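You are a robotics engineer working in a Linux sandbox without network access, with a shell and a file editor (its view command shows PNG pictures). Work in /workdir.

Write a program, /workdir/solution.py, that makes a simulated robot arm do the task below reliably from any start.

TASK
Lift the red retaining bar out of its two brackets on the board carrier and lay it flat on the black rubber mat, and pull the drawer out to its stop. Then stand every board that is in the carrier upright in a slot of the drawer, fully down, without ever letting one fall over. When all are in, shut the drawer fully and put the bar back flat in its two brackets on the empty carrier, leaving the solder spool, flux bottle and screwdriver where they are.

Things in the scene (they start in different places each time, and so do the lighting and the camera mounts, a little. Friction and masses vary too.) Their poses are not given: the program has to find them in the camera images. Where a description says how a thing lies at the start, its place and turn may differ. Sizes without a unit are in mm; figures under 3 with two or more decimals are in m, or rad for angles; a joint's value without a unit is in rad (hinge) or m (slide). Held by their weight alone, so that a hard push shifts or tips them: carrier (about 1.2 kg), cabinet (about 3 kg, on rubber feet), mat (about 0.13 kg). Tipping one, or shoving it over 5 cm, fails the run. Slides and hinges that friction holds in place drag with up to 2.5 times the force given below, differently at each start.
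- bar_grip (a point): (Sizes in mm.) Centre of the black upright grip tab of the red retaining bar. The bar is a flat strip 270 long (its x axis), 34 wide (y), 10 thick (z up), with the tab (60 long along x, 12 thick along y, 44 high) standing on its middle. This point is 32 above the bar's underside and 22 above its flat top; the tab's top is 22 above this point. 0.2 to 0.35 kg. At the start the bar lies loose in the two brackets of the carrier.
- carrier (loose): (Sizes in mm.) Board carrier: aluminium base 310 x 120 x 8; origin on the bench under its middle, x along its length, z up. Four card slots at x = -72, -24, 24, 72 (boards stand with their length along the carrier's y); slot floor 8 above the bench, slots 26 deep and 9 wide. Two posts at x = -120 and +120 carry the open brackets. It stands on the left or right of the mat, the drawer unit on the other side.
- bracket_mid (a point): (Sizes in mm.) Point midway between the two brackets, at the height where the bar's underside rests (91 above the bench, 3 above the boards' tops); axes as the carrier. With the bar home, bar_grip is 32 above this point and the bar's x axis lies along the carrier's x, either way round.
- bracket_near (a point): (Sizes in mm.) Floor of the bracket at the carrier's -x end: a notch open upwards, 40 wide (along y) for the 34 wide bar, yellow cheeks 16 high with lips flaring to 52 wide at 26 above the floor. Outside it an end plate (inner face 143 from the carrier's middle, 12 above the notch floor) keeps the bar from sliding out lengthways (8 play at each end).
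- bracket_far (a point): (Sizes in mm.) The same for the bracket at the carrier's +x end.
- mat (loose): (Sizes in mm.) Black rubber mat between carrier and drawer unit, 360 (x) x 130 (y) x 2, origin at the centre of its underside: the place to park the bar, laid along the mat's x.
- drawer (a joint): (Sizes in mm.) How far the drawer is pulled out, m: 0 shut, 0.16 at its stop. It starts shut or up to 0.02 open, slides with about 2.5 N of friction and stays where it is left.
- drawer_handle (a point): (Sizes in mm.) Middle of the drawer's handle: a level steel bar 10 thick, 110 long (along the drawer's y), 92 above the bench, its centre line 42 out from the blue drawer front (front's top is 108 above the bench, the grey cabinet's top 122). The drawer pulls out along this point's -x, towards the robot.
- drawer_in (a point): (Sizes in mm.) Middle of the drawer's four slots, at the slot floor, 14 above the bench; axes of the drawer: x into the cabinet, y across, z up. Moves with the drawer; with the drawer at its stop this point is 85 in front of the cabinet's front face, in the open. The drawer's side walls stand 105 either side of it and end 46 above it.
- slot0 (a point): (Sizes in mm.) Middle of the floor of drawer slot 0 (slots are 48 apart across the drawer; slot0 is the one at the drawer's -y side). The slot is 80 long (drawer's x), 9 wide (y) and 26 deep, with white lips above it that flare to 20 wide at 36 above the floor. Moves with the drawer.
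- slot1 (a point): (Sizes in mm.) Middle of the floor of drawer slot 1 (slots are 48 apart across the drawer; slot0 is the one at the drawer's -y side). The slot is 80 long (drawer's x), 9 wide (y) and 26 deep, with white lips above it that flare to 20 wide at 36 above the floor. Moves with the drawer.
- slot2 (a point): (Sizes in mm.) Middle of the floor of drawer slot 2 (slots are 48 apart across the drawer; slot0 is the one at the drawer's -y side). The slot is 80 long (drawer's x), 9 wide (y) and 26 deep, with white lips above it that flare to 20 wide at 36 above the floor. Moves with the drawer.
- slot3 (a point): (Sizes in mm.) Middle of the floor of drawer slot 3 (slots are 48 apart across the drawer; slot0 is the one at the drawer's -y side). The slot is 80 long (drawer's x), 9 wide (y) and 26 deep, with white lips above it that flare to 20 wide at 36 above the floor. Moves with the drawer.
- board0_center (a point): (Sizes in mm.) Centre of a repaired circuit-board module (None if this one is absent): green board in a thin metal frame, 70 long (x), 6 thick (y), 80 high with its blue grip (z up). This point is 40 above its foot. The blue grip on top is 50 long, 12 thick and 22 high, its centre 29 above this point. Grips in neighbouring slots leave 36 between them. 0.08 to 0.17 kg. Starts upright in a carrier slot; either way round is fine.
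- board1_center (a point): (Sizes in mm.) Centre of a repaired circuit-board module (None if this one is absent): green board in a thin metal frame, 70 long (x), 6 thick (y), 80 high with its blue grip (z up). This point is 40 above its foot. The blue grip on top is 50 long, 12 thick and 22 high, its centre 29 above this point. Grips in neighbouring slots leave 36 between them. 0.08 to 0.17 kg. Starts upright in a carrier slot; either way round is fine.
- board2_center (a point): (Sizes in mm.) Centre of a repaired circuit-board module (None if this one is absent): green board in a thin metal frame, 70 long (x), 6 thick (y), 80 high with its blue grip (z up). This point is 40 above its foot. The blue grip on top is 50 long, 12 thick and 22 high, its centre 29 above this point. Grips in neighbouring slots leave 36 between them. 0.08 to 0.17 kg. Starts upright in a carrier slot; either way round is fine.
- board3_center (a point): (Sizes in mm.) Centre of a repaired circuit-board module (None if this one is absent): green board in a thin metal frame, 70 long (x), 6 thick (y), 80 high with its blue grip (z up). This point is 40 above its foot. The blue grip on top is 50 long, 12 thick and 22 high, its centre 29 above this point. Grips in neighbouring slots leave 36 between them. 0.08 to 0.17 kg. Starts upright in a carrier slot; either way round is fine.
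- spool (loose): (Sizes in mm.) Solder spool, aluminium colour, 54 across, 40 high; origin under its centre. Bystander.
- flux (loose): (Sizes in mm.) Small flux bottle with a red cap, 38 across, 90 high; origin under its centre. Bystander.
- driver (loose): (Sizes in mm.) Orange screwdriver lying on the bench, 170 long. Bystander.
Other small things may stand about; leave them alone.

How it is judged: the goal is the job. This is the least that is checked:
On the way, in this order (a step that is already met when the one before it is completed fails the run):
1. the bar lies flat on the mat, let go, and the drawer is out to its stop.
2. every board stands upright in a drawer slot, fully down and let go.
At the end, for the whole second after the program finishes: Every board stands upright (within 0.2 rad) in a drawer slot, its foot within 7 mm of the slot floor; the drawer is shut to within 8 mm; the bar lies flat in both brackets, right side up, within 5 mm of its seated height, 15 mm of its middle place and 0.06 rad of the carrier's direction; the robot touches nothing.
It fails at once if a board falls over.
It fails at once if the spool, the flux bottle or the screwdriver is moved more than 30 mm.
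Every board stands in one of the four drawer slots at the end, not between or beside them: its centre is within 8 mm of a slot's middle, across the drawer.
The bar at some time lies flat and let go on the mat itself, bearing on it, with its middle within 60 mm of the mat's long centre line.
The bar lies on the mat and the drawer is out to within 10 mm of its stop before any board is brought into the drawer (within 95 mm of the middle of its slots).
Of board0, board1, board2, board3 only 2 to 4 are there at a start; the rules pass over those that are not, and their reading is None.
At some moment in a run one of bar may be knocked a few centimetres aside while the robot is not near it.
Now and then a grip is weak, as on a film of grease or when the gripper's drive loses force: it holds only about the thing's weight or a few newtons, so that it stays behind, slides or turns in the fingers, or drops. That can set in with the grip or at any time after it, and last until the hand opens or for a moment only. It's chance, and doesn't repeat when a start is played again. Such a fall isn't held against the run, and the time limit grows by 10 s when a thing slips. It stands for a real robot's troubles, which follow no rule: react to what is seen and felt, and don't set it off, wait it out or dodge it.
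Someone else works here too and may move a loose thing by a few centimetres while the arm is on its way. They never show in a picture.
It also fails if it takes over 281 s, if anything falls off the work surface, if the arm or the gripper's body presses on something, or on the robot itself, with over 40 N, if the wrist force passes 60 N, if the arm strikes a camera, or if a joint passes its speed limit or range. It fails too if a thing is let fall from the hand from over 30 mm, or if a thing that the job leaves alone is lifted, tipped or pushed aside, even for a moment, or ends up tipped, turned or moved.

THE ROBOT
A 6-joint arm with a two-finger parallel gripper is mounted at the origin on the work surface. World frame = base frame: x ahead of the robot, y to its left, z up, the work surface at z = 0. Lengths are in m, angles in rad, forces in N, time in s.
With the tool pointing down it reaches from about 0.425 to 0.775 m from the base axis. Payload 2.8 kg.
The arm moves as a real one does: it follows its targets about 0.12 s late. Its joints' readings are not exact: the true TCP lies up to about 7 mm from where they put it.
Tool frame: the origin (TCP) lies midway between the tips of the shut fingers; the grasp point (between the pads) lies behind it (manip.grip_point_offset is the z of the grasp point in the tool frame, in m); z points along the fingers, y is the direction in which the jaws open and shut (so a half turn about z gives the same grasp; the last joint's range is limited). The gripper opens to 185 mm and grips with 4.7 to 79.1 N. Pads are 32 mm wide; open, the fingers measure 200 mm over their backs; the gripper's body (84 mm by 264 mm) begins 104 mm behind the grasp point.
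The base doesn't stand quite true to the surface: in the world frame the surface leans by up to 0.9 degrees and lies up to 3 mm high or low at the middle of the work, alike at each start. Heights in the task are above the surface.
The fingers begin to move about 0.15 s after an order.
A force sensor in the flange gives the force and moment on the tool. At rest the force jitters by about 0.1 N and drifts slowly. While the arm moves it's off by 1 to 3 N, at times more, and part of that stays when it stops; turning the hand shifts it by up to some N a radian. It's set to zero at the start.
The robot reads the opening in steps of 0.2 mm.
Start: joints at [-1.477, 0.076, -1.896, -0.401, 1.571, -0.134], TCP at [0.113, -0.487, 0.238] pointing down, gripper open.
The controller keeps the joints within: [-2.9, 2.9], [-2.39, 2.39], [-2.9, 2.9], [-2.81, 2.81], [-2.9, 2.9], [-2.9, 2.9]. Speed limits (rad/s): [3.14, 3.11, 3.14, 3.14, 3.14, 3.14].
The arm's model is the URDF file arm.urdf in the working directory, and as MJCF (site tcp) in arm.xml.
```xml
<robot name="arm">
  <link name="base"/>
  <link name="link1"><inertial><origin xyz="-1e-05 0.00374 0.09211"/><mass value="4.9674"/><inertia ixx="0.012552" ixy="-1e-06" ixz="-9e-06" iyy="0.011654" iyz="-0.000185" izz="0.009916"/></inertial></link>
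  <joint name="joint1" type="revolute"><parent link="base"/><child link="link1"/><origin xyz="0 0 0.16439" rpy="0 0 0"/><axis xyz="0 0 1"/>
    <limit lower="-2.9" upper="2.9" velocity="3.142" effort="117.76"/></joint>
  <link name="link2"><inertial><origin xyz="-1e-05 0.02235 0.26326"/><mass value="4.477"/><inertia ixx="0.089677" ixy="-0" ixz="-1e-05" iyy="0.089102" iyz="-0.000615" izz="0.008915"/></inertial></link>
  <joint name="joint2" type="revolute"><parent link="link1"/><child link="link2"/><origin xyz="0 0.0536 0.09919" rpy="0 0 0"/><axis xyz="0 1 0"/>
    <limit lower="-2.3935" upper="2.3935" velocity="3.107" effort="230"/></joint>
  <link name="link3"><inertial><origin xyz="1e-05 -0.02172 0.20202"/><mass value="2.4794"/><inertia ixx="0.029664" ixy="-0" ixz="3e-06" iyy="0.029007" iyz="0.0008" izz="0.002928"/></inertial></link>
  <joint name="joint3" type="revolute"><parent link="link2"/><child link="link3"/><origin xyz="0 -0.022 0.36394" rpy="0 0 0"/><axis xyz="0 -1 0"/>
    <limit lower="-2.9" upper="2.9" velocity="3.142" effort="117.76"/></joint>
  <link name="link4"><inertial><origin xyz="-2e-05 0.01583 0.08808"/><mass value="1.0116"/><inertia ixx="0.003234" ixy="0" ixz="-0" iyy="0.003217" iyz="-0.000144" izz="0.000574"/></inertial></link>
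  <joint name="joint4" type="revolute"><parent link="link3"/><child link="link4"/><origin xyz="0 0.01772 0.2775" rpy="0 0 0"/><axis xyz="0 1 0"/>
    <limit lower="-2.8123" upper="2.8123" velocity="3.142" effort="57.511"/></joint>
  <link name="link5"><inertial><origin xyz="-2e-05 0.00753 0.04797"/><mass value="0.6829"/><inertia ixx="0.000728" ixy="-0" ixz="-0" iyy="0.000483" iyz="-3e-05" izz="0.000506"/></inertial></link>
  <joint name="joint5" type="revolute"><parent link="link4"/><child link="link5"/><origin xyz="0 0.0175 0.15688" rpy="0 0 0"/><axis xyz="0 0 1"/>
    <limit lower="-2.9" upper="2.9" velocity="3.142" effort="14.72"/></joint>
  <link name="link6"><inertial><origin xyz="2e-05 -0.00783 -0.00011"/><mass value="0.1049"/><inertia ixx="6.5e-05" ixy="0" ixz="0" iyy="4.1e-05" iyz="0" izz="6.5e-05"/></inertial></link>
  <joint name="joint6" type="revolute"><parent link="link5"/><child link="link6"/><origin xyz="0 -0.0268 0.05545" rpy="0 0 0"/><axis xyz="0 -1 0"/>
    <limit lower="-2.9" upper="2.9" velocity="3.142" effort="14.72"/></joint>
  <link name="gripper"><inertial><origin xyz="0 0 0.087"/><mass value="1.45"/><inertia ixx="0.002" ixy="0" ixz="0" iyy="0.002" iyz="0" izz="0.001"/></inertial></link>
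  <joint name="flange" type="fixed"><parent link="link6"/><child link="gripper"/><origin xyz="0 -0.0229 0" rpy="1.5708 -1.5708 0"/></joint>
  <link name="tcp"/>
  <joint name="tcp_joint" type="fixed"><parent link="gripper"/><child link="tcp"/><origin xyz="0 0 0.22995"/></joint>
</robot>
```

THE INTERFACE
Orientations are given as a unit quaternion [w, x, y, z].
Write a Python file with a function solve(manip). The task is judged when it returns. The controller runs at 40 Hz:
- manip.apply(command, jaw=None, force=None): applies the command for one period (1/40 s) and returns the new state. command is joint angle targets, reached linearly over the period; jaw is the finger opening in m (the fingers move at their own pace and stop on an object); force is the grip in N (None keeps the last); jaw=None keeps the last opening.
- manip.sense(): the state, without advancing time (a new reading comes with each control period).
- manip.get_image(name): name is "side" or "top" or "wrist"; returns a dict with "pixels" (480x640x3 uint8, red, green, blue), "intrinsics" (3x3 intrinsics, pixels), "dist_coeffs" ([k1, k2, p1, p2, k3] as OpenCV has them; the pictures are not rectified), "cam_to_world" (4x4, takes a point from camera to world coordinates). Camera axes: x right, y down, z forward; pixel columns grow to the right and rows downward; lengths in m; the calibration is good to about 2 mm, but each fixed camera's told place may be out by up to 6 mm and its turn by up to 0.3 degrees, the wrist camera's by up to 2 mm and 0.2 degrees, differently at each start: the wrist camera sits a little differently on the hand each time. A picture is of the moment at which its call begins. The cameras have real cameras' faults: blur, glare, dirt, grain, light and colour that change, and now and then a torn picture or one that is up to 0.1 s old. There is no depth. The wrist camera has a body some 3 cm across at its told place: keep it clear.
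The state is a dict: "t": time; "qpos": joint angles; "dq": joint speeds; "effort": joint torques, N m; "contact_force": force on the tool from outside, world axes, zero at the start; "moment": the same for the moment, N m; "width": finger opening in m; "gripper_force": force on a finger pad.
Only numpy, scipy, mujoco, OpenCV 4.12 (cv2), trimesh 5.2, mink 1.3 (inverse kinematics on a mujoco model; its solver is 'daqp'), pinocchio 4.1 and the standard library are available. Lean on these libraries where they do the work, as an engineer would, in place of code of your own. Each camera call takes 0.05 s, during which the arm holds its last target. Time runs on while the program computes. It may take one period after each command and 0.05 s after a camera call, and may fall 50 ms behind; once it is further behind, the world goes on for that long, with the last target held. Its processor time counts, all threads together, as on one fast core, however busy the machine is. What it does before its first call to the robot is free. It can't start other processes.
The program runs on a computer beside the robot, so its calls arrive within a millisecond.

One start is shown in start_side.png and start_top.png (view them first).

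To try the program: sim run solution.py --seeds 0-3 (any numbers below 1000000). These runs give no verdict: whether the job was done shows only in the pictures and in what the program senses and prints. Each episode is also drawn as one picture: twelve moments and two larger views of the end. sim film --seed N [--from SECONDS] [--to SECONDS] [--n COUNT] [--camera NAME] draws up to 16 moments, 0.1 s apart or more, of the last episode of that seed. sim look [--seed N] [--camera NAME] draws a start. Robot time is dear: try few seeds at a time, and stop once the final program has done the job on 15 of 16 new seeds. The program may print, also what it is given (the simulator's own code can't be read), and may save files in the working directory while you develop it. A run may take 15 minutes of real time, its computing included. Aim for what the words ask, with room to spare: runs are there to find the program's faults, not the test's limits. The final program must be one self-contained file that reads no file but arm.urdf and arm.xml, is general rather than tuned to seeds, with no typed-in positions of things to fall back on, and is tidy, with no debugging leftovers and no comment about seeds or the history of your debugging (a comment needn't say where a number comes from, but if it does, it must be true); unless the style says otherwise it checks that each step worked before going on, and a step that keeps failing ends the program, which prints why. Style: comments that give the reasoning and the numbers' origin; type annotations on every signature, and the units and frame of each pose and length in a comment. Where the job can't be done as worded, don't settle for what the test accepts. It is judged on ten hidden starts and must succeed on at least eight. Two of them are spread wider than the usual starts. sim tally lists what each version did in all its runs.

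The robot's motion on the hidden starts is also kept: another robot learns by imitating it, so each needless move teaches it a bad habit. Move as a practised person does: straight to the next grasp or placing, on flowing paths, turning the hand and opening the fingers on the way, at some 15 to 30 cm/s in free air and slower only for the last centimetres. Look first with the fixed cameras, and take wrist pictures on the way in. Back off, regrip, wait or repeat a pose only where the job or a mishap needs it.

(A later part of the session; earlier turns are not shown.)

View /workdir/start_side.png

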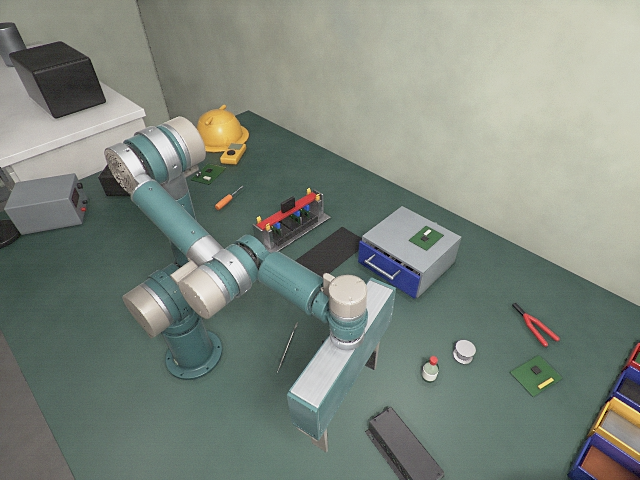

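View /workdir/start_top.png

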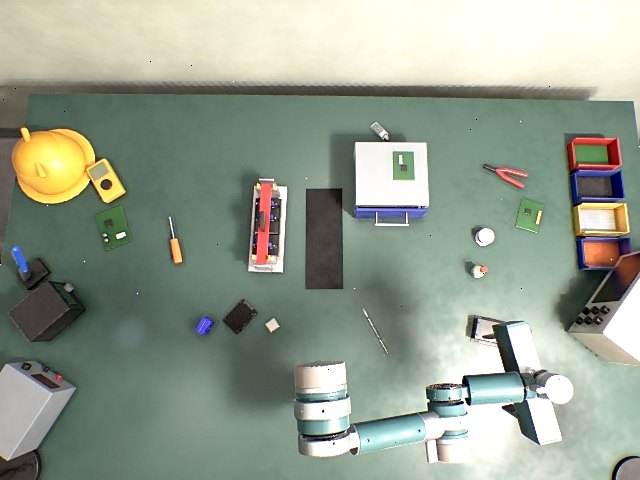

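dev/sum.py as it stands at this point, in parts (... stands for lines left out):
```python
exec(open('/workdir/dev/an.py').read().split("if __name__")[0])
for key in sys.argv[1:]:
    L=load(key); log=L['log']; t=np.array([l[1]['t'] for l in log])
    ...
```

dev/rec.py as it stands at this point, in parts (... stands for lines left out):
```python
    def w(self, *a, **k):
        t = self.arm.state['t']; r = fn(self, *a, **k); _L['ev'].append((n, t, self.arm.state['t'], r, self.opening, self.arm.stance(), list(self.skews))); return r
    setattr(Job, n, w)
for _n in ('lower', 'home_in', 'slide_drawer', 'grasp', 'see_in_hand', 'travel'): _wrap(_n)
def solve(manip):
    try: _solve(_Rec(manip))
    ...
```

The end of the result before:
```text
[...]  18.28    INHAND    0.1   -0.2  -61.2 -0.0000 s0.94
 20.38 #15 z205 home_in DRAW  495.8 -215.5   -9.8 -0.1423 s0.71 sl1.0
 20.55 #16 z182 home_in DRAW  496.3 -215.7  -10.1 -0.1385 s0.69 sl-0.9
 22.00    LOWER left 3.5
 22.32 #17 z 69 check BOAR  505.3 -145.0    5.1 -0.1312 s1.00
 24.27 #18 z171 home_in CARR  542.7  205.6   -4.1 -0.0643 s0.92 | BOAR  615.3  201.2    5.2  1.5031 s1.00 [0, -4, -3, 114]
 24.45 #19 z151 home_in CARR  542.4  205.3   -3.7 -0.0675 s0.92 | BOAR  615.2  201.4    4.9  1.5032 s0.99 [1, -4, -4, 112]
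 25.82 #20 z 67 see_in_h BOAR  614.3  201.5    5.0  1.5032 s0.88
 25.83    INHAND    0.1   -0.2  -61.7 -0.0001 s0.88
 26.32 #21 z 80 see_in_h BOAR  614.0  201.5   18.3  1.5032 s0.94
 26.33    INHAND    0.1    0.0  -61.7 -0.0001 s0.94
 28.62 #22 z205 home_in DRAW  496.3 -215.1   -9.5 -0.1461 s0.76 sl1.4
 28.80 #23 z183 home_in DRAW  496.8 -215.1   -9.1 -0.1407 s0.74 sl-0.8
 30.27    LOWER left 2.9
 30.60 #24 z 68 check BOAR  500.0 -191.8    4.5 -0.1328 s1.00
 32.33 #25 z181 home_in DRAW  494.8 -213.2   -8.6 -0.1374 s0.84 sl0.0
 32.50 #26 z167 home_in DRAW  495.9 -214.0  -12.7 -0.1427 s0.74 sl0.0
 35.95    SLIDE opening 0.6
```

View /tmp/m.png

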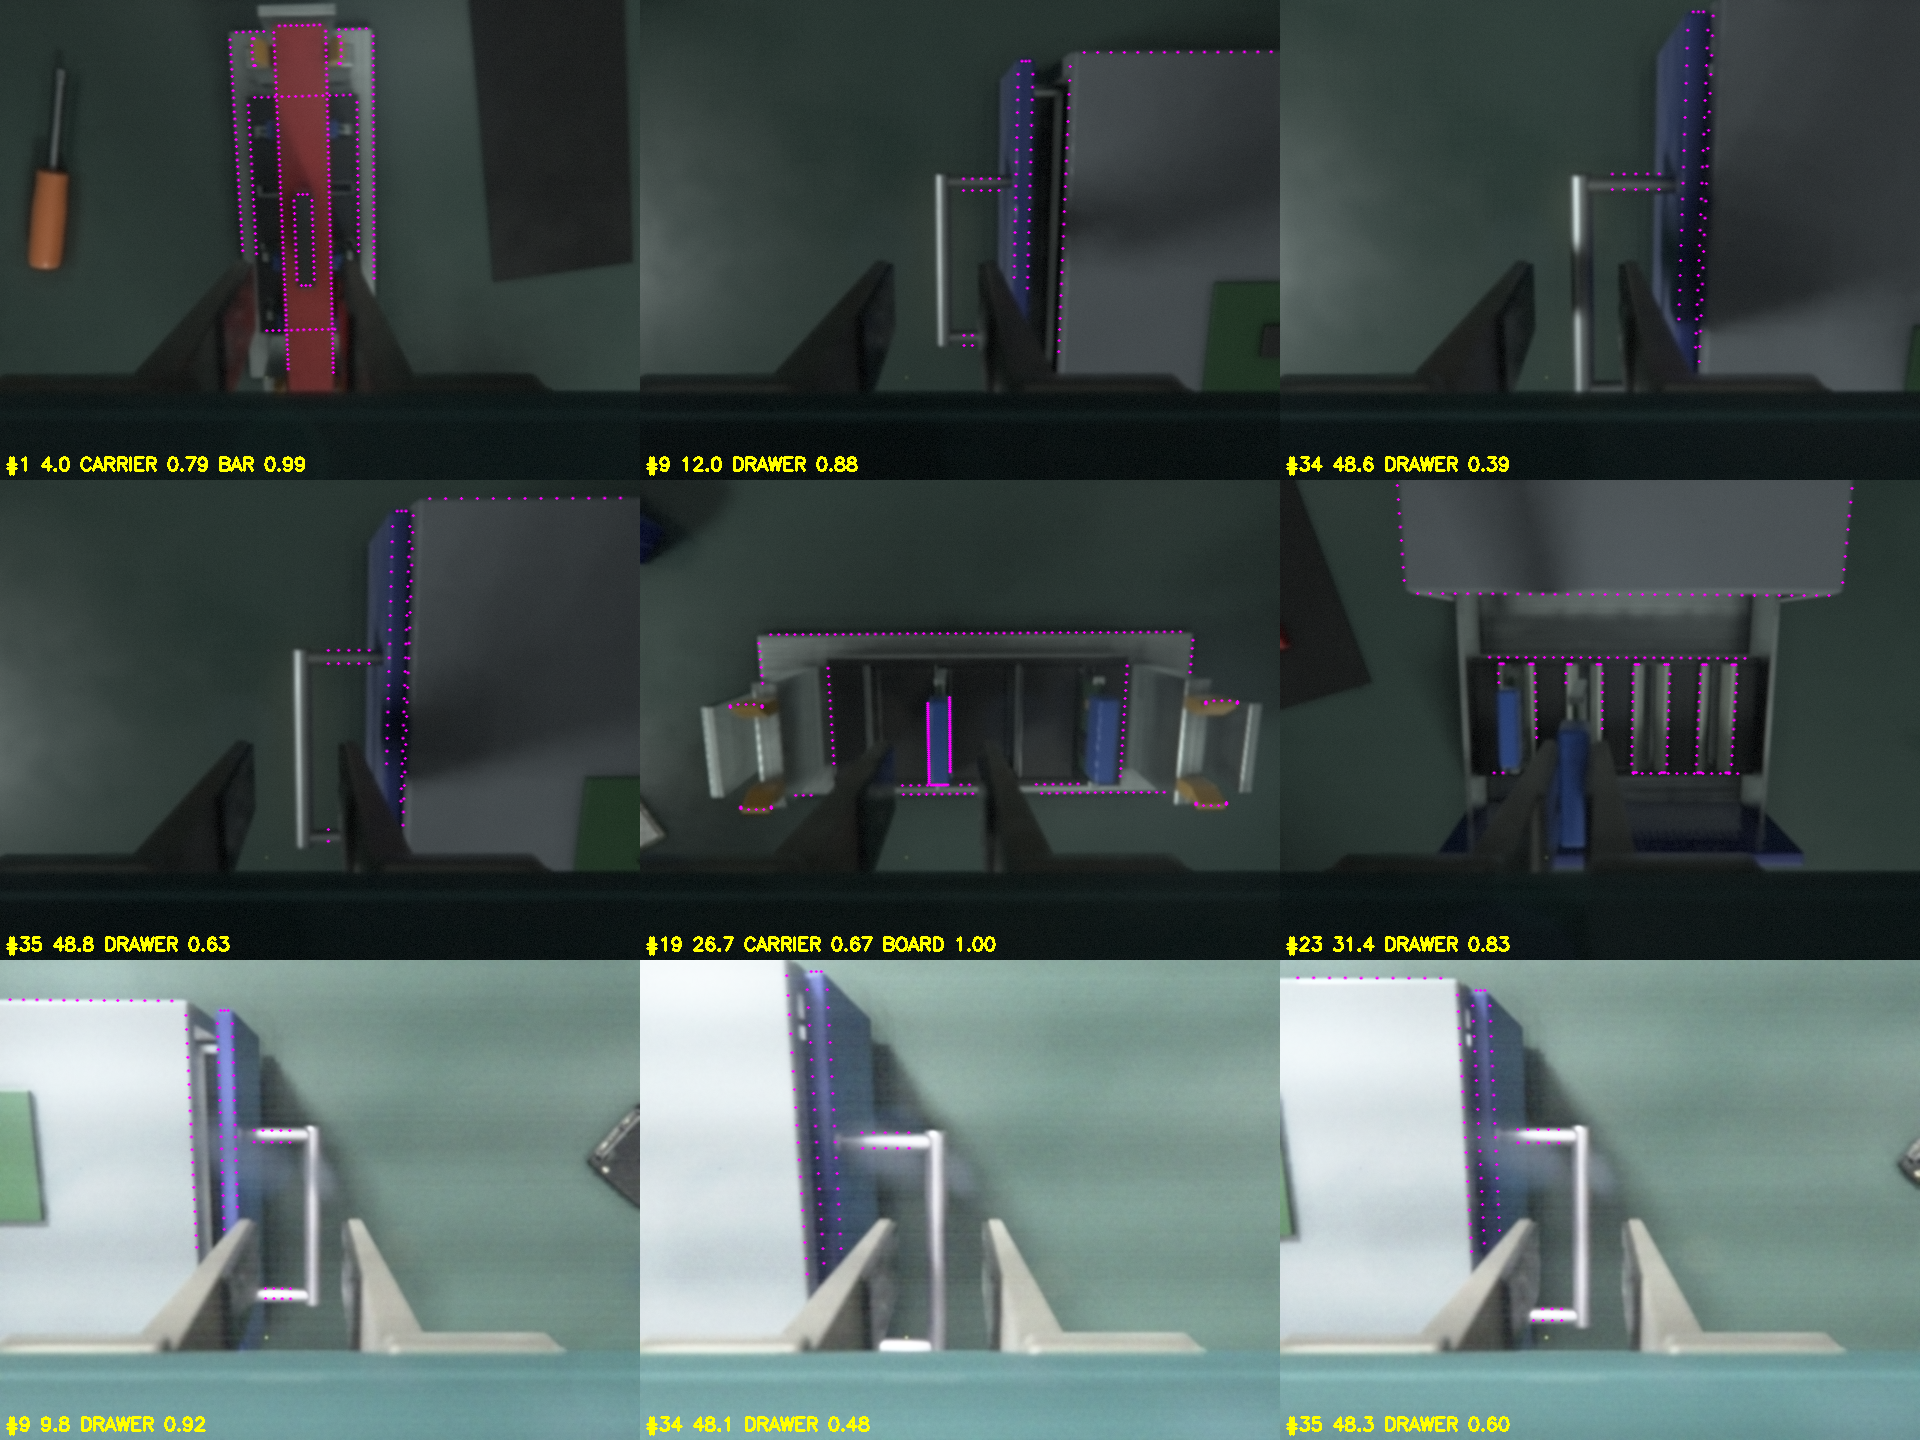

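```bash
cd /workdir; python - <<'E'
s=open('solution.py').read()
def rep(a,b):
    global s
    assert s.count(a)==1,(s.count(a),a); s=s.replace(a,b)
rep('''# ------------------------------------------------------------------------------------------------------- poses
''','''class Unseen(Mishap):
    """A camera does not show a thing where it should be."""


class Hopeless(Exception):
    """The task cannot be finished."""


# ------------------------------------------------------------------------------------------------------- poses
''')
rep('''def at_height(''','''def levelled(matrix: Array) -> Array:
    """The same pose without roll and pitch."""
    return pose(matrix[:3, 3], yaw_of(matrix))


def at_height(''')
rep('''              *mirrored(Block((-120, -88)''','''              Block((-130.5, -123.5), (-55, 55), (92, 92), BRIGHT, "xX"),  # the part of the round handle that shines
              *mirrored(Block((-120, -88)''')
rep("SURE = 0.55 ","SURE = 0.5 ")
rep("IN_JAWS = ","TUMBLED = (0.03, 0.03, 0.03, 0.01, 0.2, 0.1)\nIN_JAWS = ")
rep("    last = pose(last[:3, 3], yaw_of(last))\n","")
a=s.index("def blueness"); b=s.index("# ------------------------------------------------------------------------------------------------------ moving")
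s=s[:a]+'''def blueness(picture: Picture, board: Array) -> float | None:
    """How much bluer than its sides the grip's top is, for a board at a world pose; None if that place is hidden.

    The comparison takes out lens flare, which is bluish too.
    """
    strips = []
    for y in (0, -16, 16):  # mm; the strips' ends show beside the bar when it lies over the boards
        points = transform(board, [(x * MM, (y + dy) * MM, 0.080) for x in (-22, -20, -10, 0, 10, 20, 22)
                                   for dy in (-2, 2)])
        points = points[picture.shows(points)]
        if len(points):
            strips.append(np.percentile(picture.sample(picture.project(points)[None])[0] @ CONTRASTS[BLUE], 70))
        elif y == 0:
            return None
    return float(strips[0] - min(strips[1:], default=0.0))


'''+s[b:]
rep("0.28, 0.2, 0.12, 0.07, 0.05, 0.014","0.28, 0.2, 0.15, 0.07, 0.05, 0.015")
rep('''        self.heading = np.zeros(6)''','''        self.targets: deque[Array] = deque([self.stance()], maxlen=6)  # the oldest is where the arm should be now
        self.trim = np.zeros(2)  # m, world x and y, added to the targets
        self.tare = self.force()  # N, world, at the start of the last move by feel
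        self.heading = np.zeros(6)''')
rep('''        self.trail[:] = self.stance()
''','''        self.trail[:] = self.stance()
        self.targets.extend(self.trail.copy())
''')
a=s.index("    def step(self)"); b=s.index("    def wait(self")
s=s[:a]+'''    def _trimmed(self, target: Array) -> Array:
        """A target stance, corrected by the integral of the sideways error while the hand goes straight up or down.

        Sticking joints would leave it 1 to 3 mm aside, and a board has 1.5 mm of play.
        """
        self.targets.append(target)
        due = self.targets[0][:2]
        if np.linalg.norm(target[:2] - due) < 0.003:
            self.trim = np.clip(self.trim + 3.0 * PERIOD * (due - self.stance()[:2]), -0.004, 0.004)
        else:
            self.trim *= 0.95
        return target + np.r_[self.trim, 0, 0]

    def _joints_for(self, target: Array) -> Array:
        """Joint targets (rad) for a stance near the last one."""
        self.task.set_target(mink.SE3.from_matrix(pose(target[:3], target[3]) @ TOOL_DOWN))
        before = self.commanded.q
        for _ in range(2):
            velocity = mink.solve_ik(self.commanded, [self.task], 1.0, "daqp", damping=1e-5, limits=self.limits)
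            self.commanded.integrate_inplace(velocity, 1.0)
        if np.linalg.norm(self.task.compute_error(self.commanded)) > 0.003:
            self.halt()
            self.commanded.update(self.state["qpos"])
            raise Mishap("the place is out of the arm's reach")
        self.heading = np.clip(self.heading + (self.commanded.q - before) / 0.0005, -1, 1)  # flips within 1 mrad
        self.caught_up += (self.heading - self.caught_up) * PERIOD / FRICTION_FADE
        return self.commanded.q + FRICTION_LEAD * (self.heading - self.caught_up)

    def step(self) -> None:
        """Run one control period; stop and raise if the hand hits something or loses what it holds."""
        for _ in range(1 + self.behind):
            self._advance()
        self.behind = 0
        joints = self._joints_for(self._trimmed(self.smoothing @ self.trail))
        self.state = self.manip.apply(joints, jaw=self.jaw, force=self.grip)
        self.forces.append(self.force())
        if self.holding is not None and abs(self.state["width"] - self.holding) > 0.004:
            self.halt()
            self.holding, self.jaw = None, OPEN
            raise Slipped("the grip was lost")
        if self.route and np.linalg.norm(self.jump()) > 25:  # N, well above what the arm's accelerations give
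            self.halt()
            raise Mishap("the hand ran into something")

    def weak(self) -> bool:
        """Whether the pads press with much less than the force that was ordered."""
        return self.state["gripper_force"] < 0.6 * self.grip

'''+s[b:]
rep('''    def go(self''','''    def push(self) -> Array:
        """Change of force (N, world) since the last move by feel began."""
        return self.forces[-1] - self.tare

    def go(self''')
rep("        tare = np.mean(list(self.forces)[-4:], axis=0)\n","        self.tare = np.mean(list(self.forces)[-4:], axis=0)\n")
rep("give @ (self.forces[-1] - tare)","give @ self.push()")
s=s[:s.index("# --------------------------------------------------------------------------------------------------------- job")]
s+='''# --------------------------------------------------------------------------------------------------------- job
BAR_HOLD = 0.028  # m, TCP above the bar's underside: on the mat, the gripper's body is then 23 mm above the cabinet
BOARD_HOLD = 0.062  # m, TCP above a board's foot: the pads cover 18 of the grip's 22 mm
HANDLE_HOLD = 0.014  # m, TCP below the handle's centre line
# N. Many times the weights and the drawer's drag, yet a thing that is jammed slides before the wrist bears 60 N.
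BAR_FORCE, BOARD_FORCE, HANDLE_FORCE = 25.0, 20.0, 15.0
CLEAR = 0.135  # m, world z above cabinet (0.122) and brackets (0.117) for all that travels sideways
OVERVIEW = 0.27  # m, world z from which the wrist camera takes in a whole bar, or the handle and the cabinet
MARGIN = 0.012  # m above a thing down to which the hand may come before the thing's place is confirmed
LOOK_RUN = 0.08  # m of straight descent, enough for two wrist pictures without stopping
BLUE_ENOUGH = 20.0  # in the pictures, empty slots gave under 10 and grips over 30
TRIES = 5


class Job:
    """What is known of the scene, and the steps of the task."""

    def __init__(self, manip: Any, model: mujoco.MjModel) -> None:
        self.arm = Arm(manip, model)
        self.home = self.arm.stance()  # from here the arm hides nothing from the top camera
        # World poses; until the first survey only their heights mean anything.
        self.bar, self.carrier, self.mat, self.drawer = pose((0, 0, BAR_SEAT)), np.eye(4), np.eye(4), np.eye(4)
        self.opening = 0.01  # m, the drawer's; it starts within 0.01 of this
        self.bar_seated = True
        self.waiting: set[int] = set()  # carrier slots with a board
        self.stored: set[int] = set()  # drawer slots with a board
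        self.source = self.target = 0  # carrier slot and drawer slot of the board that is being moved
        self.board = np.eye(4)  # its world pose in the carrier
        self.held: tuple[Shape, Array] | None = None  # what is in the hand, and its pose in the hand frame
        self.droop = 0.0  # m by which one end of a bar that was picked up aslant hangs low
        self.unchecked = False  # a thing has left the hand and has not yet been found to be in order
        self.heights: dict[str, list[float]] = {"carrier": [], "drawer": []}  # m, world z as the wrist camera saw it
        self.skews = [0.0]  # m along the jaws by which the wrist camera misplaced grips held midway between them

    # ---- places
    def side(self) -> float:
        """1 if the carrier stands to the left of the drawer, else -1."""
        return float(np.sign(self.carrier[1, 3] - self.drawer[1, 3]))

    def carrier_slot(self, slot: int) -> Array:
        """World pose of a board in a carrier slot. Facing away from the drawer spares the last joint most turning."""
        return self.carrier @ pose((SLOTS[slot] * MM, 0, CARRIER_FLOOR), self.side() * np.pi / 2)

    def drawer_slot(self, slot: int) -> Array:
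        """World pose of a board in a drawer slot."""
        return self.drawer @ pose((0, SLOTS[slot] * MM, DRAWER_FLOOR))

    def seat(self) -> Array:
        """World pose of the bar in its brackets."""
        return self.carrier @ pose((0, 0, BAR_SEAT))

    def parking(self) -> Array:
        """World pose of the bar in the middle of the mat."""
        return self.mat @ pose((0, 0, MAT_TOP))

    def bar_in_brackets(self) -> bool:
        """Whether the bar, as last seen, is within the brackets' play (8 mm along, 3 mm across) and a little more."""
        return bool(np.all(np.abs(stance_of(relative(self.seat(), self.bar))) < (0.0095, 0.005, 0.005, 0.04)))

    @staticmethod
    def lies_on(mat: Array, bar: Array) -> bool:
        """Whether a bar lies flat on a mat (world poses), overhanging by 10 mm at the most."""
        place = relative(mat, bar)
        ends = transform(place, [(x, y, 0) for x in (-0.135, 0.135) for y in (-0.017, 0.017)])
        return bool(np.all(np.abs(ends) < (0.190, 0.075, 0.015)) and abs(place[1, 3]) < 0.05)

    # ---- the top camera
    def survey(self) -> None:
        """Find everything, searching the whole part of the bench that the arm can work on."""
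        def anywhere(shape: Shape, last: Array) -> Fit:
            start = search(picture, shape, pose((0.62, 0, last[2, 3])), (0.3, 0.54), 0.6, 0.005)
            return refine(picture, shape, start, FROM_AFAR, (4, 3, 2))

        for _ in range(TRIES):
            picture = Picture(self.arm.shoot("top"))
            bar = Fit(self.bar, 1.0) if self.held and self.held[0] is BAR else anywhere(BAR, self.bar)
            fits = {"bar": bar, "mat": anywhere(MAT, self.mat),
                    "drawer": anywhere(drawer_shape(self.opening), self.drawer)}
            if self.bar_seated:
                picture.screens.append((BAR, bar.pose))
                fits["carrier"] = refine(picture, CARRIER, bar.pose @ pose((0, 0, -BAR_SEAT)), FROM_AFAR, (4, 3, 2))
            else:
                fits["carrier"] = anywhere(CARRIER, self.carrier)
            missing = [name for name, fit in fits.items() if fit.support < SURE]
            if not missing:
                self.bar, self.mat, self.drawer, self.carrier = (fit.pose for fit in fits.values())
                self.opening = float(np.clip(self.opening + fits["drawer"].slide, 0, DRAWER_STOP))
                return
        raise Mishap(f"the top camera does not show the {' or the '.join(missing)}")

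    def glance_at_bar(self) -> bool:
        """See whether the parked bar has been knocked aside, and update it; returns False if it has left the mat."""
        def nearby(shape: Shape, last: Array) -> Fit:
            start = search(picture, shape, levelled(last), (0.11, 0.11), 0.5, 0.005)
            return refine(picture, shape, start, FROM_AFAR, (4, 2))

        picture = Picture(self.arm.shoot("top"))
        bar = nearby(BAR, self.bar)
        off = stance_of(relative(self.bar, bar.pose))
        if bar.support < SURE or (np.hypot(*off[:2]) < 0.018 and abs(off[3]) < 0.05):  # the two cameras differ so much
            return True
        self.bar = self.bar @ pose((*off[:2], 0), off[3])
        mat = nearby(MAT, self.mat)  # from the same picture, so that the camera's error cancels
        return self.lies_on(mat.pose if mat.support >= SURE else self.mat, bar.pose)

    # ---- the wrist camera; each see_ method updates what is known and returns whether the picture was good for it
    def wrist_picture(self) -> Picture:
        """A wrist picture with the fingers as screens, corrected for the camera's skew."""
        shot = dict(self.arm.shoot("wrist"))
        hand = self.arm.hand()
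        shot["cam_to_world"] = pose(-np.median(self.skews[1:] or self.skews) * hand[:3, 1]) @ shot["cam_to_world"]
        return Picture(shot, [(finger_shape(self.arm.state["width"]), hand)], WRIST_ROWS)

    def shown(self, good: Callable[[Picture], bool]) -> bool:
        """Whether a wrist picture passes a test; as one picture may be bad, up to three are taken."""
        for _ in range(3):
            if good(self.wrist_picture()):
                return True
            self.arm.wait(0.1)
        return False

    def steadied(self, name: str, place: Array) -> Array:
        """A thing's world pose at the median of its last heights: on the way down, a stale picture errs in height."""
        self.heights[name].append(place[2, 3])
        return pose((0, 0, np.median(self.heights[name][-3:]) - place[2, 3])) @ place

    def see_carrier(self, picture: Picture) -> bool:
        """The carrier's pose."""
        screens = picture.screens
        picture.screens = screens + [(BOARD, self.carrier_slot(slot)) for slot in self.waiting]
        fit = track(picture, CARRIER, levelled(self.carrier), LOOSE)
        picture.screens = screens
        if fit.support >= SURE:
            self.carrier = self.steadied("carrier", fit.pose)
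        return fit.support >= SURE

    def count_boards(self, picture: Picture) -> None:
        """Note, for each carrier slot in view, whether a blue grip stands in it."""
        for slot in range(len(SLOTS)):
            blue = blueness(picture, self.carrier_slot(slot))
            if blue is not None:
                (self.waiting.add if blue > BLUE_ENOUGH else self.waiting.discard)(slot)

    def see_bar(self, picture: Picture) -> bool:
        """The bar's pose. Its narrow outline says little about height, which is kept as that of what it lies on."""
        if self.bar_seated:
            if not self.see_carrier(picture):
                return False
            self.bar = self.seat()
            fit = refine(picture, BAR, self.bar, AT_KNOWN_HEIGHT, (14, 7, 3))
        else:
            fit = track(picture, BAR, self.bar, AT_KNOWN_HEIGHT, turn=0.5)
        if fit.support < SURE:
            return False
        off = stance_of(relative(self.bar, fit.pose))
        self.bar = self.bar @ pose((*off[:2], 0), off[3])
        if self.bar_seated:
            picture.screens.append((BAR, self.bar))
            self.count_boards(picture)
        return True

    def see_fallen_bar(self, picture: Picture) -> bool:
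        """The pose of a bar somewhere below the hand: on the bench, leaning on something or in its brackets."""
        here = self.arm.stance()
        guesses = [pose((*here[:2], self.carrier[2, 3] + height), here[3]) for height in (0, BAR_SEAT / 2, BAR_SEAT)]
        fit = max((track(picture, BAR, guess, TUMBLED, turn=0.8) for guess in guesses), key=lambda f: f.support)
        if fit.support >= SURE:
            self.bar = fit.pose
        return fit.support >= SURE

    def see_mat(self, picture: Picture) -> bool:
        """The mat's pose. The held bar leaves only its sides in view, so its height is taken to be the carrier's."""
        fit = track(picture, MAT, levelled(self.mat), LOOSE)
        if fit.support >= SURE:
            self.mat = pose((*fit.pose[:2, 3], self.carrier[2, 3]), yaw_of(fit.pose))
        return fit.support >= SURE

    def see_drawer(self, picture: Picture, changes: Sequence[float] = (0.0,)) -> bool:
        """The drawer's pose and opening; the opening may be off by about any of the given changes (m)."""
        picture.screens += [(BOARD, self.drawer_slot(slot)) for slot in self.stored]
        fits = {self.opening + change: track(picture, drawer_shape(self.opening + change), levelled(self.drawer), LOOSE)
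                for change in changes}
        opening, fit = max(fits.items(), key=lambda item: item[1].support)
        if fit.support >= SURE:
            self.drawer = self.steadied("drawer", fit.pose)
            self.opening = float(np.clip(opening + fit.slide, 0, DRAWER_STOP))
        return fit.support >= SURE

    def see_next_board(self, picture: Picture) -> bool:
        """The pose of the next board. Across its slot the fingers centre it; along it, it has 5 mm of play."""
        if not self.see_carrier(picture):
            return False
        self.count_boards(picture)
        if not self.waiting:
            return False
        self.source = min(self.waiting)
        slot = self.carrier_slot(self.source)
        fit = refine(picture, BOARD, slot, ALONG_SLOT, (12, 6, 3))
        self.board = slot @ pose((np.clip(relative(slot, fit.pose)[0, 3], -0.006, 0.006), 0, 0))
        return fit.support >= SURE

    def see_board_stored(self, picture: Picture) -> bool:
        """Whether a board stands in the target slot; leaning on the slot's wall takes its grip up to 8 mm aside."""
        place = self.drawer_slot(self.target)
        fit = refine(picture, BOARD, place, ALONG_SLOT, (16, 7, 3))
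        return fit.support >= SURE and bool(np.all(np.abs(relative(place, fit.pose)[:2, 3]) < 0.010))

    def in_hand(self) -> Fit:
        """The held thing's pose in the hand frame, from a new wrist picture."""
        picture, hand = self.wrist_picture(), self.arm.hand()
        shape, place = self.held
        fit = refine(picture, shape, hand @ place, IN_JAWS, (12, 6, 3))
        return replace(fit, pose=relative(hand, fit.pose))

    # ---- basic moves
    def hang(self) -> float:
        """How far (m) the held thing reaches below the TCP."""
        return self.droop - self.held[1][2, 3] if self.held else 0.0

    def rise(self, height: float) -> None:
        """Add a move straight up to a world z (m) to the route, unless it ends above that."""
        end = self.arm.bound_for()
        if end[2] < height:
            self.arm.go(at_height(end, height), LIFT_SPEED)

    def move_over(self, stance: Array) -> None:
        """Swing to a stance that is clear of everything; returns while the hand is still moving."""
        self.rise(CLEAR + self.hang())
        self.arm.swing(stance)
        self.arm.run(lambda: not self.arm.route)

    def approach(self, aim: Callable[[], Array], see: Callable[[Picture], bool], gate: float, name: str) -> Array:
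        """Come down towards the gate (m above the stance that `aim` gives) until two wrist pictures agree on it.

        A torn or stale picture then cannot mislead. Returns that stance, with the hand still on its way.
        """
        arm, goal, previous = self.arm, aim(), None
        if np.all(np.abs(goal - arm.bound_for())[[0, 1, 3]] < (0.012, 0.012, 0.1)):  # a second try, from where it is
            self.rise(goal[2] + gate)
        else:
            self.move_over(at_height(goal, max(goal[2] + gate + LOOK_RUN, CLEAR + self.hang())))
        arm.go(goal + (0, 0, gate, 0), LOOK_SPEED)
        arm.wait(0.25)  # the swing's sideways speed dies away
        for _ in range(14):
            picture = self.wrist_picture()
            if self.held:
                picture.screens.append((self.held[0], arm.hand() @ self.held[1]))
            seen = see(picture)
            arm.route.clear()  # so that the hand goes no lower on a bad picture
            if seen:
                goal, lead = aim(), arm.bound_for()
                if np.linalg.norm(goal[:2] - lead[:2]) > 0.015:  # it has been moved: cross over before going down
                    arm.go(at_height(goal, max(lead[2], goal[2] + gate)), LIFT_SPEED)
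                arm.go(goal + (0, 0, gate, 0), LOOK_SPEED)
                if (previous is not None and np.all(np.abs(goal - previous) < (0.002, 0.002, 0.003, 0.015))
                        and np.linalg.norm(goal[:2] - arm.stance()[:2]) < 0.015):
                    return goal
                previous = goal
            arm.wait(0.1)
        raise Unseen(f"the wrist camera does not show the {name} clearly")

    def grasp(self, goal: Array, thickness: float, force: float) -> None:
        """Lower the open hand to a stance and grip a thing of a thickness (m) with a force (N)."""
        self.arm.go(goal, NEAR_SPEED)
        if self.arm.feel(lambda: self.arm.jump()[2] > 7):
            raise Mishap("a finger came down on something")
        self.arm.close(thickness, force)

    def lift(self, shape: Shape, place: Array) -> None:
        """Lift the gripped thing from its world pose; if the grip is poor, set it back while that is still easy."""
        arm, start, inside = self.arm, self.arm.stance(), relative(self.arm.hand(), place)
        self.held = (shape, pose(inside[:3, 3] * (1, 0, 1)))  # the jaws centre and align it
        self.droop = 0.135 * abs(inside[2, 0]) if shape is BAR else 0.0
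        try:
            gripped = self.in_hand()
            # Slowly while it is between guides: speeding up, the arm strays enough to drag the carrier along.
            arm.go(start + (0, 0, SLOT_DEPTH + 0.004, 0), NEAR_SPEED)
            self.rise(max(CLEAR + self.hang(), start[2] + 0.05))
            arm.run(lambda: arm.weak() or arm.stance()[2] > start[2] + 0.008)
            if not arm.weak():
                lifted = self.in_hand()
                if min(gripped.support, lifted.support) < SURE or gripped.pose[2, 3] - lifted.pose[2, 3] < 0.004:
                    arm.run(lambda: arm.weak() or len(arm.route) < 2)
                    if not arm.weak():
                        if shape is BOARD and gripped.support >= SURE:
                            self.skews.append(np.median(self.skews[1:] or self.skews) + gripped.pose[1, 3])
                        return
            arm.halt()
            arm.go(start, SLOT_SPEED)
            arm.feel(lambda: arm.jump()[2] > 4)
        except Slipped:
            pass  # it has hardly risen, so it is back in its place
        self.let_go()
        raise Mishap("the grip did not hold")

    def lower(self, goal: Array, doubt: float) -> float:
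        """Lower the held thing until it bears, expected at a stance within a doubt (m); returns the height left (m)."""
        arm = self.arm
        for _ in range(4):
            if arm.bound_for()[2] > goal[2] + doubt:
                arm.go(at_height(arm.bound_for(), goal[2] + doubt), SLOT_SPEED)
            arm.go(at_height(arm.bound_for(), goal[2] - 2 * doubt), TOUCH_SPEED)
            touched = arm.feel(lambda: arm.jump()[2] > 4, give=np.diag([1.0, 1.0, 0.0]))
            left, axes = arm.stance()[2] - goal[2], arm.hand()[:3, :3]
            if not touched or left < doubt + 0.002:
                break
            arm.wait(0.05)
            along, across, _ = arm.push() @ axes
            if abs(across) > 2:  # on a lip: step the way it pushes
                aside = (0, np.sign(across) * 0.0012, 0.001)
            elif left > SLOT_DEPTH - 0.005:  # on an end of the slot: the moment points to that end
                aside = (-np.sign(along) * 0.003, 0, 0.003)
            else:  # it has slid down in the fingers
                break
            arm.go(arm.bound_for() + np.r_[axes @ aside, 0], SLOT_SPEED)
            arm.run(lambda: False)
        return left

    def let_go(self) -> None:
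        """Open the hand."""
        self.held = None
        self.arm.open()

    # ---- the bar
    def pick_bar(self) -> None:
        """Take the bar by its tab, wherever it lies."""
        gate = 0.054 - BAR_HOLD + MARGIN  # the tab's top is 54 mm above the underside
        goal = self.approach(lambda: stance_of(self.bar @ pose((0, 0, BAR_HOLD))), self.see_bar, gate, "bar")
        self.grasp(goal, TAB_WIDTH, BAR_FORCE)
        self.lift(BAR, self.bar)
        self.bar_seated = False

    def move_bar(self, place: Callable[[], Array], see: Callable[[Picture], bool], done: Callable[[], bool],
                 walls: float, doubt: float, name: str) -> None:
        """Move the bar to a world pose that `see` keeps up to date, until `done` says that it lies there.

        The place has walls of a height (m) round it, and its own height is known within a doubt (m).
        """
        arm = self.arm
        if self.unchecked:
            self.rise(OVERVIEW)
            arm.run(lambda: False)
            self.unchecked = False
            if not self.shown(self.see_fallen_bar):
                self.bar = pose((0, 0, self.mat[2, 3]))  # the top camera will look for it on the bench
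                raise Unseen("the bar is not below the hand")
            if done():
                return
        if not self.held:
            self.pick_bar()
        goal = self.approach(lambda: stance_of(place() @ np.linalg.inv(self.held[1])), see,
                             walls + MARGIN + self.droop, name)
        left = self.lower(goal, doubt)
        if left > doubt + 0.002:  # if it has turned in the fingers, one end is down first: pressing on lays it flat
            resting = arm.tare[2]
            arm.go(at_height(arm.bound_for(), goal[2]), TOUCH_SPEED)
            arm.feel(lambda: arm.force()[2] - resting > 16)
            left = arm.stance()[2] - goal[2]
        if left > 0.054 - BAR_HOLD:  # more than it can have slid in the fingers
            raise Mishap(f"the bar is caught {left / MM:.0f} mm above the {name}")
        self.bar = pose((0, 0, np.clip(left, -doubt, doubt) / 2)) @ place()  # sight and touch count alike
        self.unchecked = True
        self.let_go()
        self.rise(max(CLEAR, goal[2] + 0.09))
        arm.run(lambda: arm.stance()[2] > goal[2] + 0.03)  # from here the bar's far end is in view
        if not self.shown(lambda picture: self.see_bar(picture) and done()):
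            raise Mishap(f"the bar does not lie right on the {name}")
        self.unchecked = False

    def park_bar(self) -> None:
        """Lay the bar in the middle of the mat. Between carrier and mat the bench's lean makes up to 6 mm."""
        self.move_bar(self.parking, self.see_mat, lambda: self.lies_on(self.mat, self.bar), 0.0, 0.007, "mat")

    def return_bar(self) -> None:
        """Lay the bar in its brackets, whose lips end 27 mm above its seat."""
        self.move_bar(self.seat, self.see_carrier, self.bar_in_brackets, 0.027, 0.004, "brackets")

    # ---- the drawer
    def aim_at_handle(self) -> Array:
        """The stance for gripping the handle: turned as for the carrier's boards, if the last joint's range allows."""
        stance = stance_of(self.drawer @ pose(HANDLE)) - (0, 0, HANDLE_HOLD, 0)
        outermost = transform(self.drawer, (HANDLE[0] + self.opening - DRAWER_STOP, 0, 0))
        turn = self.side() * np.pi / 2
        # With the tool down, the last joint's angle is within 0.2 of the hand's bearing less its yaw.
        stance[3] += turn if abs(np.arctan2(outermost[1], outermost[0]) - stance[3] - turn) < 2.6 else -turn
        return stance

    def slide_drawer(self, opening: float) -> bool:
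        """Slide the gripped drawer to its end at an opening (m); returns whether the end was felt where it is due."""
        arm, start, stroke = self.arm, self.arm.stance(), abs(opening - self.opening)
        sense = 1.0 if opening > DRAWER_STOP / 2 else -1.0
        way = -sense * pose((0, 0, 0), yaw_of(self.drawer))[:, 0]  # world, as a change of stance
        drags = []

        def travelled() -> float:
            # Fingers whose drive has weakened are forced apart, and the drawer stays behind by half of that.
            return (arm.stance() - start) @ way - max(arm.state["width"] - HANDLE_WIDTH, 0) / 2

        def at_end() -> bool:
            # The cabinet was found to slide at 9 N, not much above the drawer's drag: the end is only a small step.
            drag, done = -arm.push() @ way[:3], travelled()
            if 0.005 < done < stroke - 0.012:
                drags.append(drag)
            return drag > (np.median(drags[-20:]) + 2 if drags and done >= stroke - 0.012 else 14)

        arm.go(start + way * max(stroke - 0.005, 0), 0.15)
        arm.go(start + way * (stroke + 0.007), 0.02)
        try:
            felt = arm.feel(at_end, give=np.eye(3) - np.outer(way[:3], way[:3]))
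        finally:
            self.drawer = pose(way[:3] * travelled()) @ self.drawer
            self.opening = float(np.clip(self.opening + sense * travelled(), 0, DRAWER_STOP))
        return felt and abs(self.opening - opening) < 0.005

    def move_drawer(self, opening: float) -> None:
        """Bring the drawer to its end at an opening (m). If the end is not felt, the wrist camera decides."""
        gate = 0.108 - HANDLE[2] + HANDLE_HOLD + MARGIN  # the drawer front is the highest thing near the fingers
        self.grasp(self.approach(self.aim_at_handle, self.see_drawer, gate, "drawer"), HANDLE_WIDTH, HANDLE_FORCE)
        felt = self.slide_drawer(opening)
        self.let_go()
        if felt:
            self.opening = opening
            return
        self.move_over(np.r_[transform(self.drawer, (-0.04, 0, 0))[:2], OVERVIEW, self.arm.stance()[3]])
        self.arm.run(lambda: False)
        if not self.shown(lambda picture: self.see_drawer(picture, np.linspace(-0.03, 0.03, 7))):
            raise Unseen("the wrist camera does not show the drawer's gap")
        if abs(self.opening - opening) > 0.004:
            raise Mishap(f"the drawer is {abs(self.opening - opening) / MM:.0f} mm short of its end")

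    # ---- the boards
    def pick_board(self) -> None:
        """Lift the next board out of the carrier."""
        self.board = self.carrier_slot(min(self.waiting, default=0))
        goal = self.approach(lambda: stance_of(self.board @ pose((0, 0, BOARD_HOLD))), self.see_next_board,
                             0.080 - BOARD_HOLD + MARGIN, "next board")
        self.grasp(goal, TAB_WIDTH, BOARD_FORCE)
        self.lift(BOARD, self.board)

    def place_board(self) -> None:
        """Stand the held board in the target slot and let go of it."""
        def aim() -> Array:
            # Aim the foot at the slot's mouth, where the fit is surest, and go straight down from there.
            mouth = levelled(self.drawer_slot(self.target) @ pose((0, 0, SLOT_DEPTH)))
            return stance_of(mouth @ pose((0, 0, -SLOT_DEPTH)) @ np.linalg.inv(self.held[1]))

        # The lips end 37 mm above the slot's floor.
        left = self.lower(self.approach(aim, self.see_drawer, 0.037 + MARGIN, "drawer's slots"), 0.004)
        if left > SLOT_DEPTH - 0.005:  # any lower, the foot is in the slot, on its floor if the board has slid
            raise Mishap(f"the board is caught {left / MM:.0f} mm above the slot's floor")
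        self.unchecked = True
        self.let_go()

    def store_board(self) -> None:
        """Move the next board to the free drawer slot nearest the carrier."""
        free = set(range(len(SLOTS))) - self.stored
        self.target = max(free) if self.side() > 0 else min(free)
        if self.unchecked:  # it has dropped, and can only be standing if that was over a slot
            self.rise(CLEAR + 0.03)
            self.arm.run(lambda: False)
            if self.shown(lambda picture: self.see_next_board(picture) and self.source == dropped_from):
                self.unchecked = False
        if not self.unchecked:
            if not self.held:
                self.pick_board()
            self.place_board()
            self.rise(CLEAR)
        if not self.shown(self.see_board_stored):
            raise Mishap("the board does not stand in its slot")
        self.unchecked = False
        self.stored.add(self.target)
        self.waiting.discard(self.source)

    # ---- the whole
    def attempt(self, name: str, step: Callable[[], None]) -> None:
        """Do a step, trying again after a mishap."""
        mishap = None
        for _ in range(TRIES):
            try:
                if mishap and self.arm.holding is None:
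                    self.unchecked |= self.held is not None  # it has dropped from the hand
                    self.let_go()
                if isinstance(mishap, Unseen):
                    self.move_over(self.home)
                    self.arm.run(lambda: False)
                    self.survey()
                return step()
            except Mishap as error:
                mishap = error
                print(f"At {self.arm.state['t']:.1f} s, trying to {name}: {mishap}.")
        raise Hopeless(f"could not {name} in {TRIES} tries; at the last, {mishap}")

    def run(self) -> None:
        """Do the whole task."""
        self.attempt("find the things", self.survey)
        self.attempt("park the bar", self.park_bar)
        self.attempt("open the drawer", lambda: self.move_drawer(DRAWER_STOP))
        if not self.glance_at_bar():
            print("The bar has been knocked off the mat.")
            self.attempt("park the bar again", self.park_bar)
        while self.waiting or not self.stored:
            self.attempt("store a board", self.store_board)
        self.attempt("shut the drawer", lambda: self.move_drawer(0.0))
        self.glance_at_bar()
        self.attempt("put the bar back", self.return_bar)
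        self.arm.run(lambda: False)


def solve(manip: Any) -> None:
    """Do the task with the given robot; print why if it has to be given up."""
    cv2.setNumThreads(1)  # all threads' time counts, and these pictures are too small to gain from more
    job = Job(manip, mujoco.MjModel.from_xml_path("arm.xml"))
    try:
        job.run()
        print(f"Done: {len(job.stored)} boards stored, drawer shut, bar back in its brackets.")
    except (Hopeless, Mishap) as error:
        print(f"Giving up: {error}.")
'''
a=s.index("    def store_board(self)"); b=s.index("    # ---- the whole")
s=s[:a]+'''    def find_dropped_board(self) -> bool:
        """After a drop, returns True if the board stands in the drawer and False if it is back in the carrier."""
        def in_carrier(picture: Picture) -> bool:
            return self.see_carrier(picture) and (blueness(picture, self.carrier_slot(self.source)) or 0) > BLUE_ENOUGH

        self.rise(CLEAR + 0.03)
        self.arm.run(lambda: False)
        here = self.arm.stance()[:2]
        if np.linalg.norm(here - self.drawer_slot(self.target)[:2, 3]) < 0.06 and self.shown(self.see_board_stored):
            return True
        if np.linalg.norm(here - self.carrier_slot(self.source)[:2, 3]) < 0.06 and self.shown(in_carrier):
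            return False
        raise Hopeless("a board has left the hand and stands in no slot")

    def store_board(self) -> None:
        """Move the next board to the free drawer slot nearest the carrier."""
        free = set(range(len(SLOTS))) - self.stored
        self.target = max(free) if self.side() > 0 else min(free)
        if not (self.unchecked and self.find_dropped_board()):
            self.unchecked = False
            if not self.held:
                self.pick_board()
            self.place_board()
            self.rise(CLEAR)
            if not self.shown(self.see_board_stored):
                raise Mishap("the board is not seen standing in its slot")
        self.unchecked = False
        self.stored.add(self.target)
        self.waiting.discard(self.source)

'''+s[b:]
open('solution.py','w').write(s)
E
sed -i "s/'home_in'/'approach'/g; s/'see_in_hand'/'in_hand'/g; s/'travel'/'move_over'/g" dev/rec.py dev/an.py dev/sum.py
cat > /tmp/rob.py <<'E'
exec(open('/workdir/dev/an.py').read().split("if __name__")[0])
import time; cv2.setNumThreads(1)
rng=np.random.default_rng(0); res={}; bl=[]
for key in sys.argv[1:]:
    L=load(key); seen=set()
    for f in L['fits']:
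        im=L['ims'][f['im']]
        if not any(w in im['tag'].split('<')[1] for w in('home_in','approach')) or (f['im'],f['name']) in seen or f['name']=='BOARD': continue
        seen.add((f['im'],f['name']))
        F=[g for g in L['fits'] if g['im']==f['im'] and g['name']==f['name']]; f=max(F,key=lambda g:g['support'])
        p=pic(L,f); s=shp(f)
        if f['name']=='DRAWER': s=S.drawer_shape(s.boxes[0,0,0]+.075)
        for _ in range(2):
            a=rng.uniform(0,6.3); r=rng.uniform(.02,.06)
            g=S.levelled(f['pose'])@S.pose((r*np.cos(a),r*np.sin(a),rng.uniform(-.008,.008)*(f['name']!='BAR')),rng.uniform(-.15,.15))
            t0=time.process_time(); o=S.track(p,s,g,f['freedom']); dt=time.process_time()-t0
            e=S.stance_of(S.relative(f['pose'],o.pose)); 
            if f['name']=='MAT': e[0]=0
            bad=np.hypot(*e[:2])>.003 or abs(e[3])>.015
            res.setdefault(f['name'],[]).append((bad,o.support,dt))
            if bad: print(key,f['im'],f['name'],(e*1e3).round(1),'%.2f vs %.2f'%(o.support,f['support']))
for k,v in res.items(): v=np.array(v); print(k,len(v),'bad',v[:,0].sum(),'min sup',v[v[:,0]==0,1].min().round(2),'ms',np.percentile(v[:,2],[50,95])*1e3)
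E
python /tmp/rob.py 2364031 2188933 2303217 2433513 2199488 2288482 2560144
```

```text
2364031 54 CARRIER [11.5  0.   0.9 -0.9] 0.85 vs 0.98
2188933 2 CARRIER [38.2  0.1  0.6  1.7] 0.62 vs 0.78
2188933 43 CARRIER [19.5  0.1 -0.2  1.4] 0.70 vs 0.85
2303217 5 MAT [   0.   -38.     3.1 -150.5] 0.97 vs 0.98
2303217 6 MAT [   0.   -32.5   -5.4 -151.3] 0.72 vs 0.97
2433513 51 BAR [ 6.7  0.  -0.5 -0.2] 0.94 vs 0.95
2433513 51 BAR [ 6.1  0.  -0.6 -0.1] 0.94 vs 0.95
2199488 37 CARRIER [18.3  0.   1.5 -0.3] 0.80 vs 1.00
2288482 2 CARRIER [38.4  0.3 -2.8  7.1] 0.73 vs 0.81
2288482 22 DRAWER [ 7.8 -0.1 -0.3 -0.5] 0.66 vs 0.76
2560144 19 CARRIER [-5.9 -1.4  9.8 -1.9] 0.71 vs 0.80
2560144 37 BAR [21.2 -0.   0.2 -0.1] 0.76 vs 0.90
CARRIER 152 bad 6.0 min sup 0.68 ms [25.236  34.6637]
BAR 94 bad 3.0 min sup 0.88 ms [17.279  25.6499]
MAT 32 bad 2.0 min sup 0.87 ms [14.3009 29.7817]
DRAWER 152 bad 1.0 min sup 0.62 ms [34.6858 47.6621]
```

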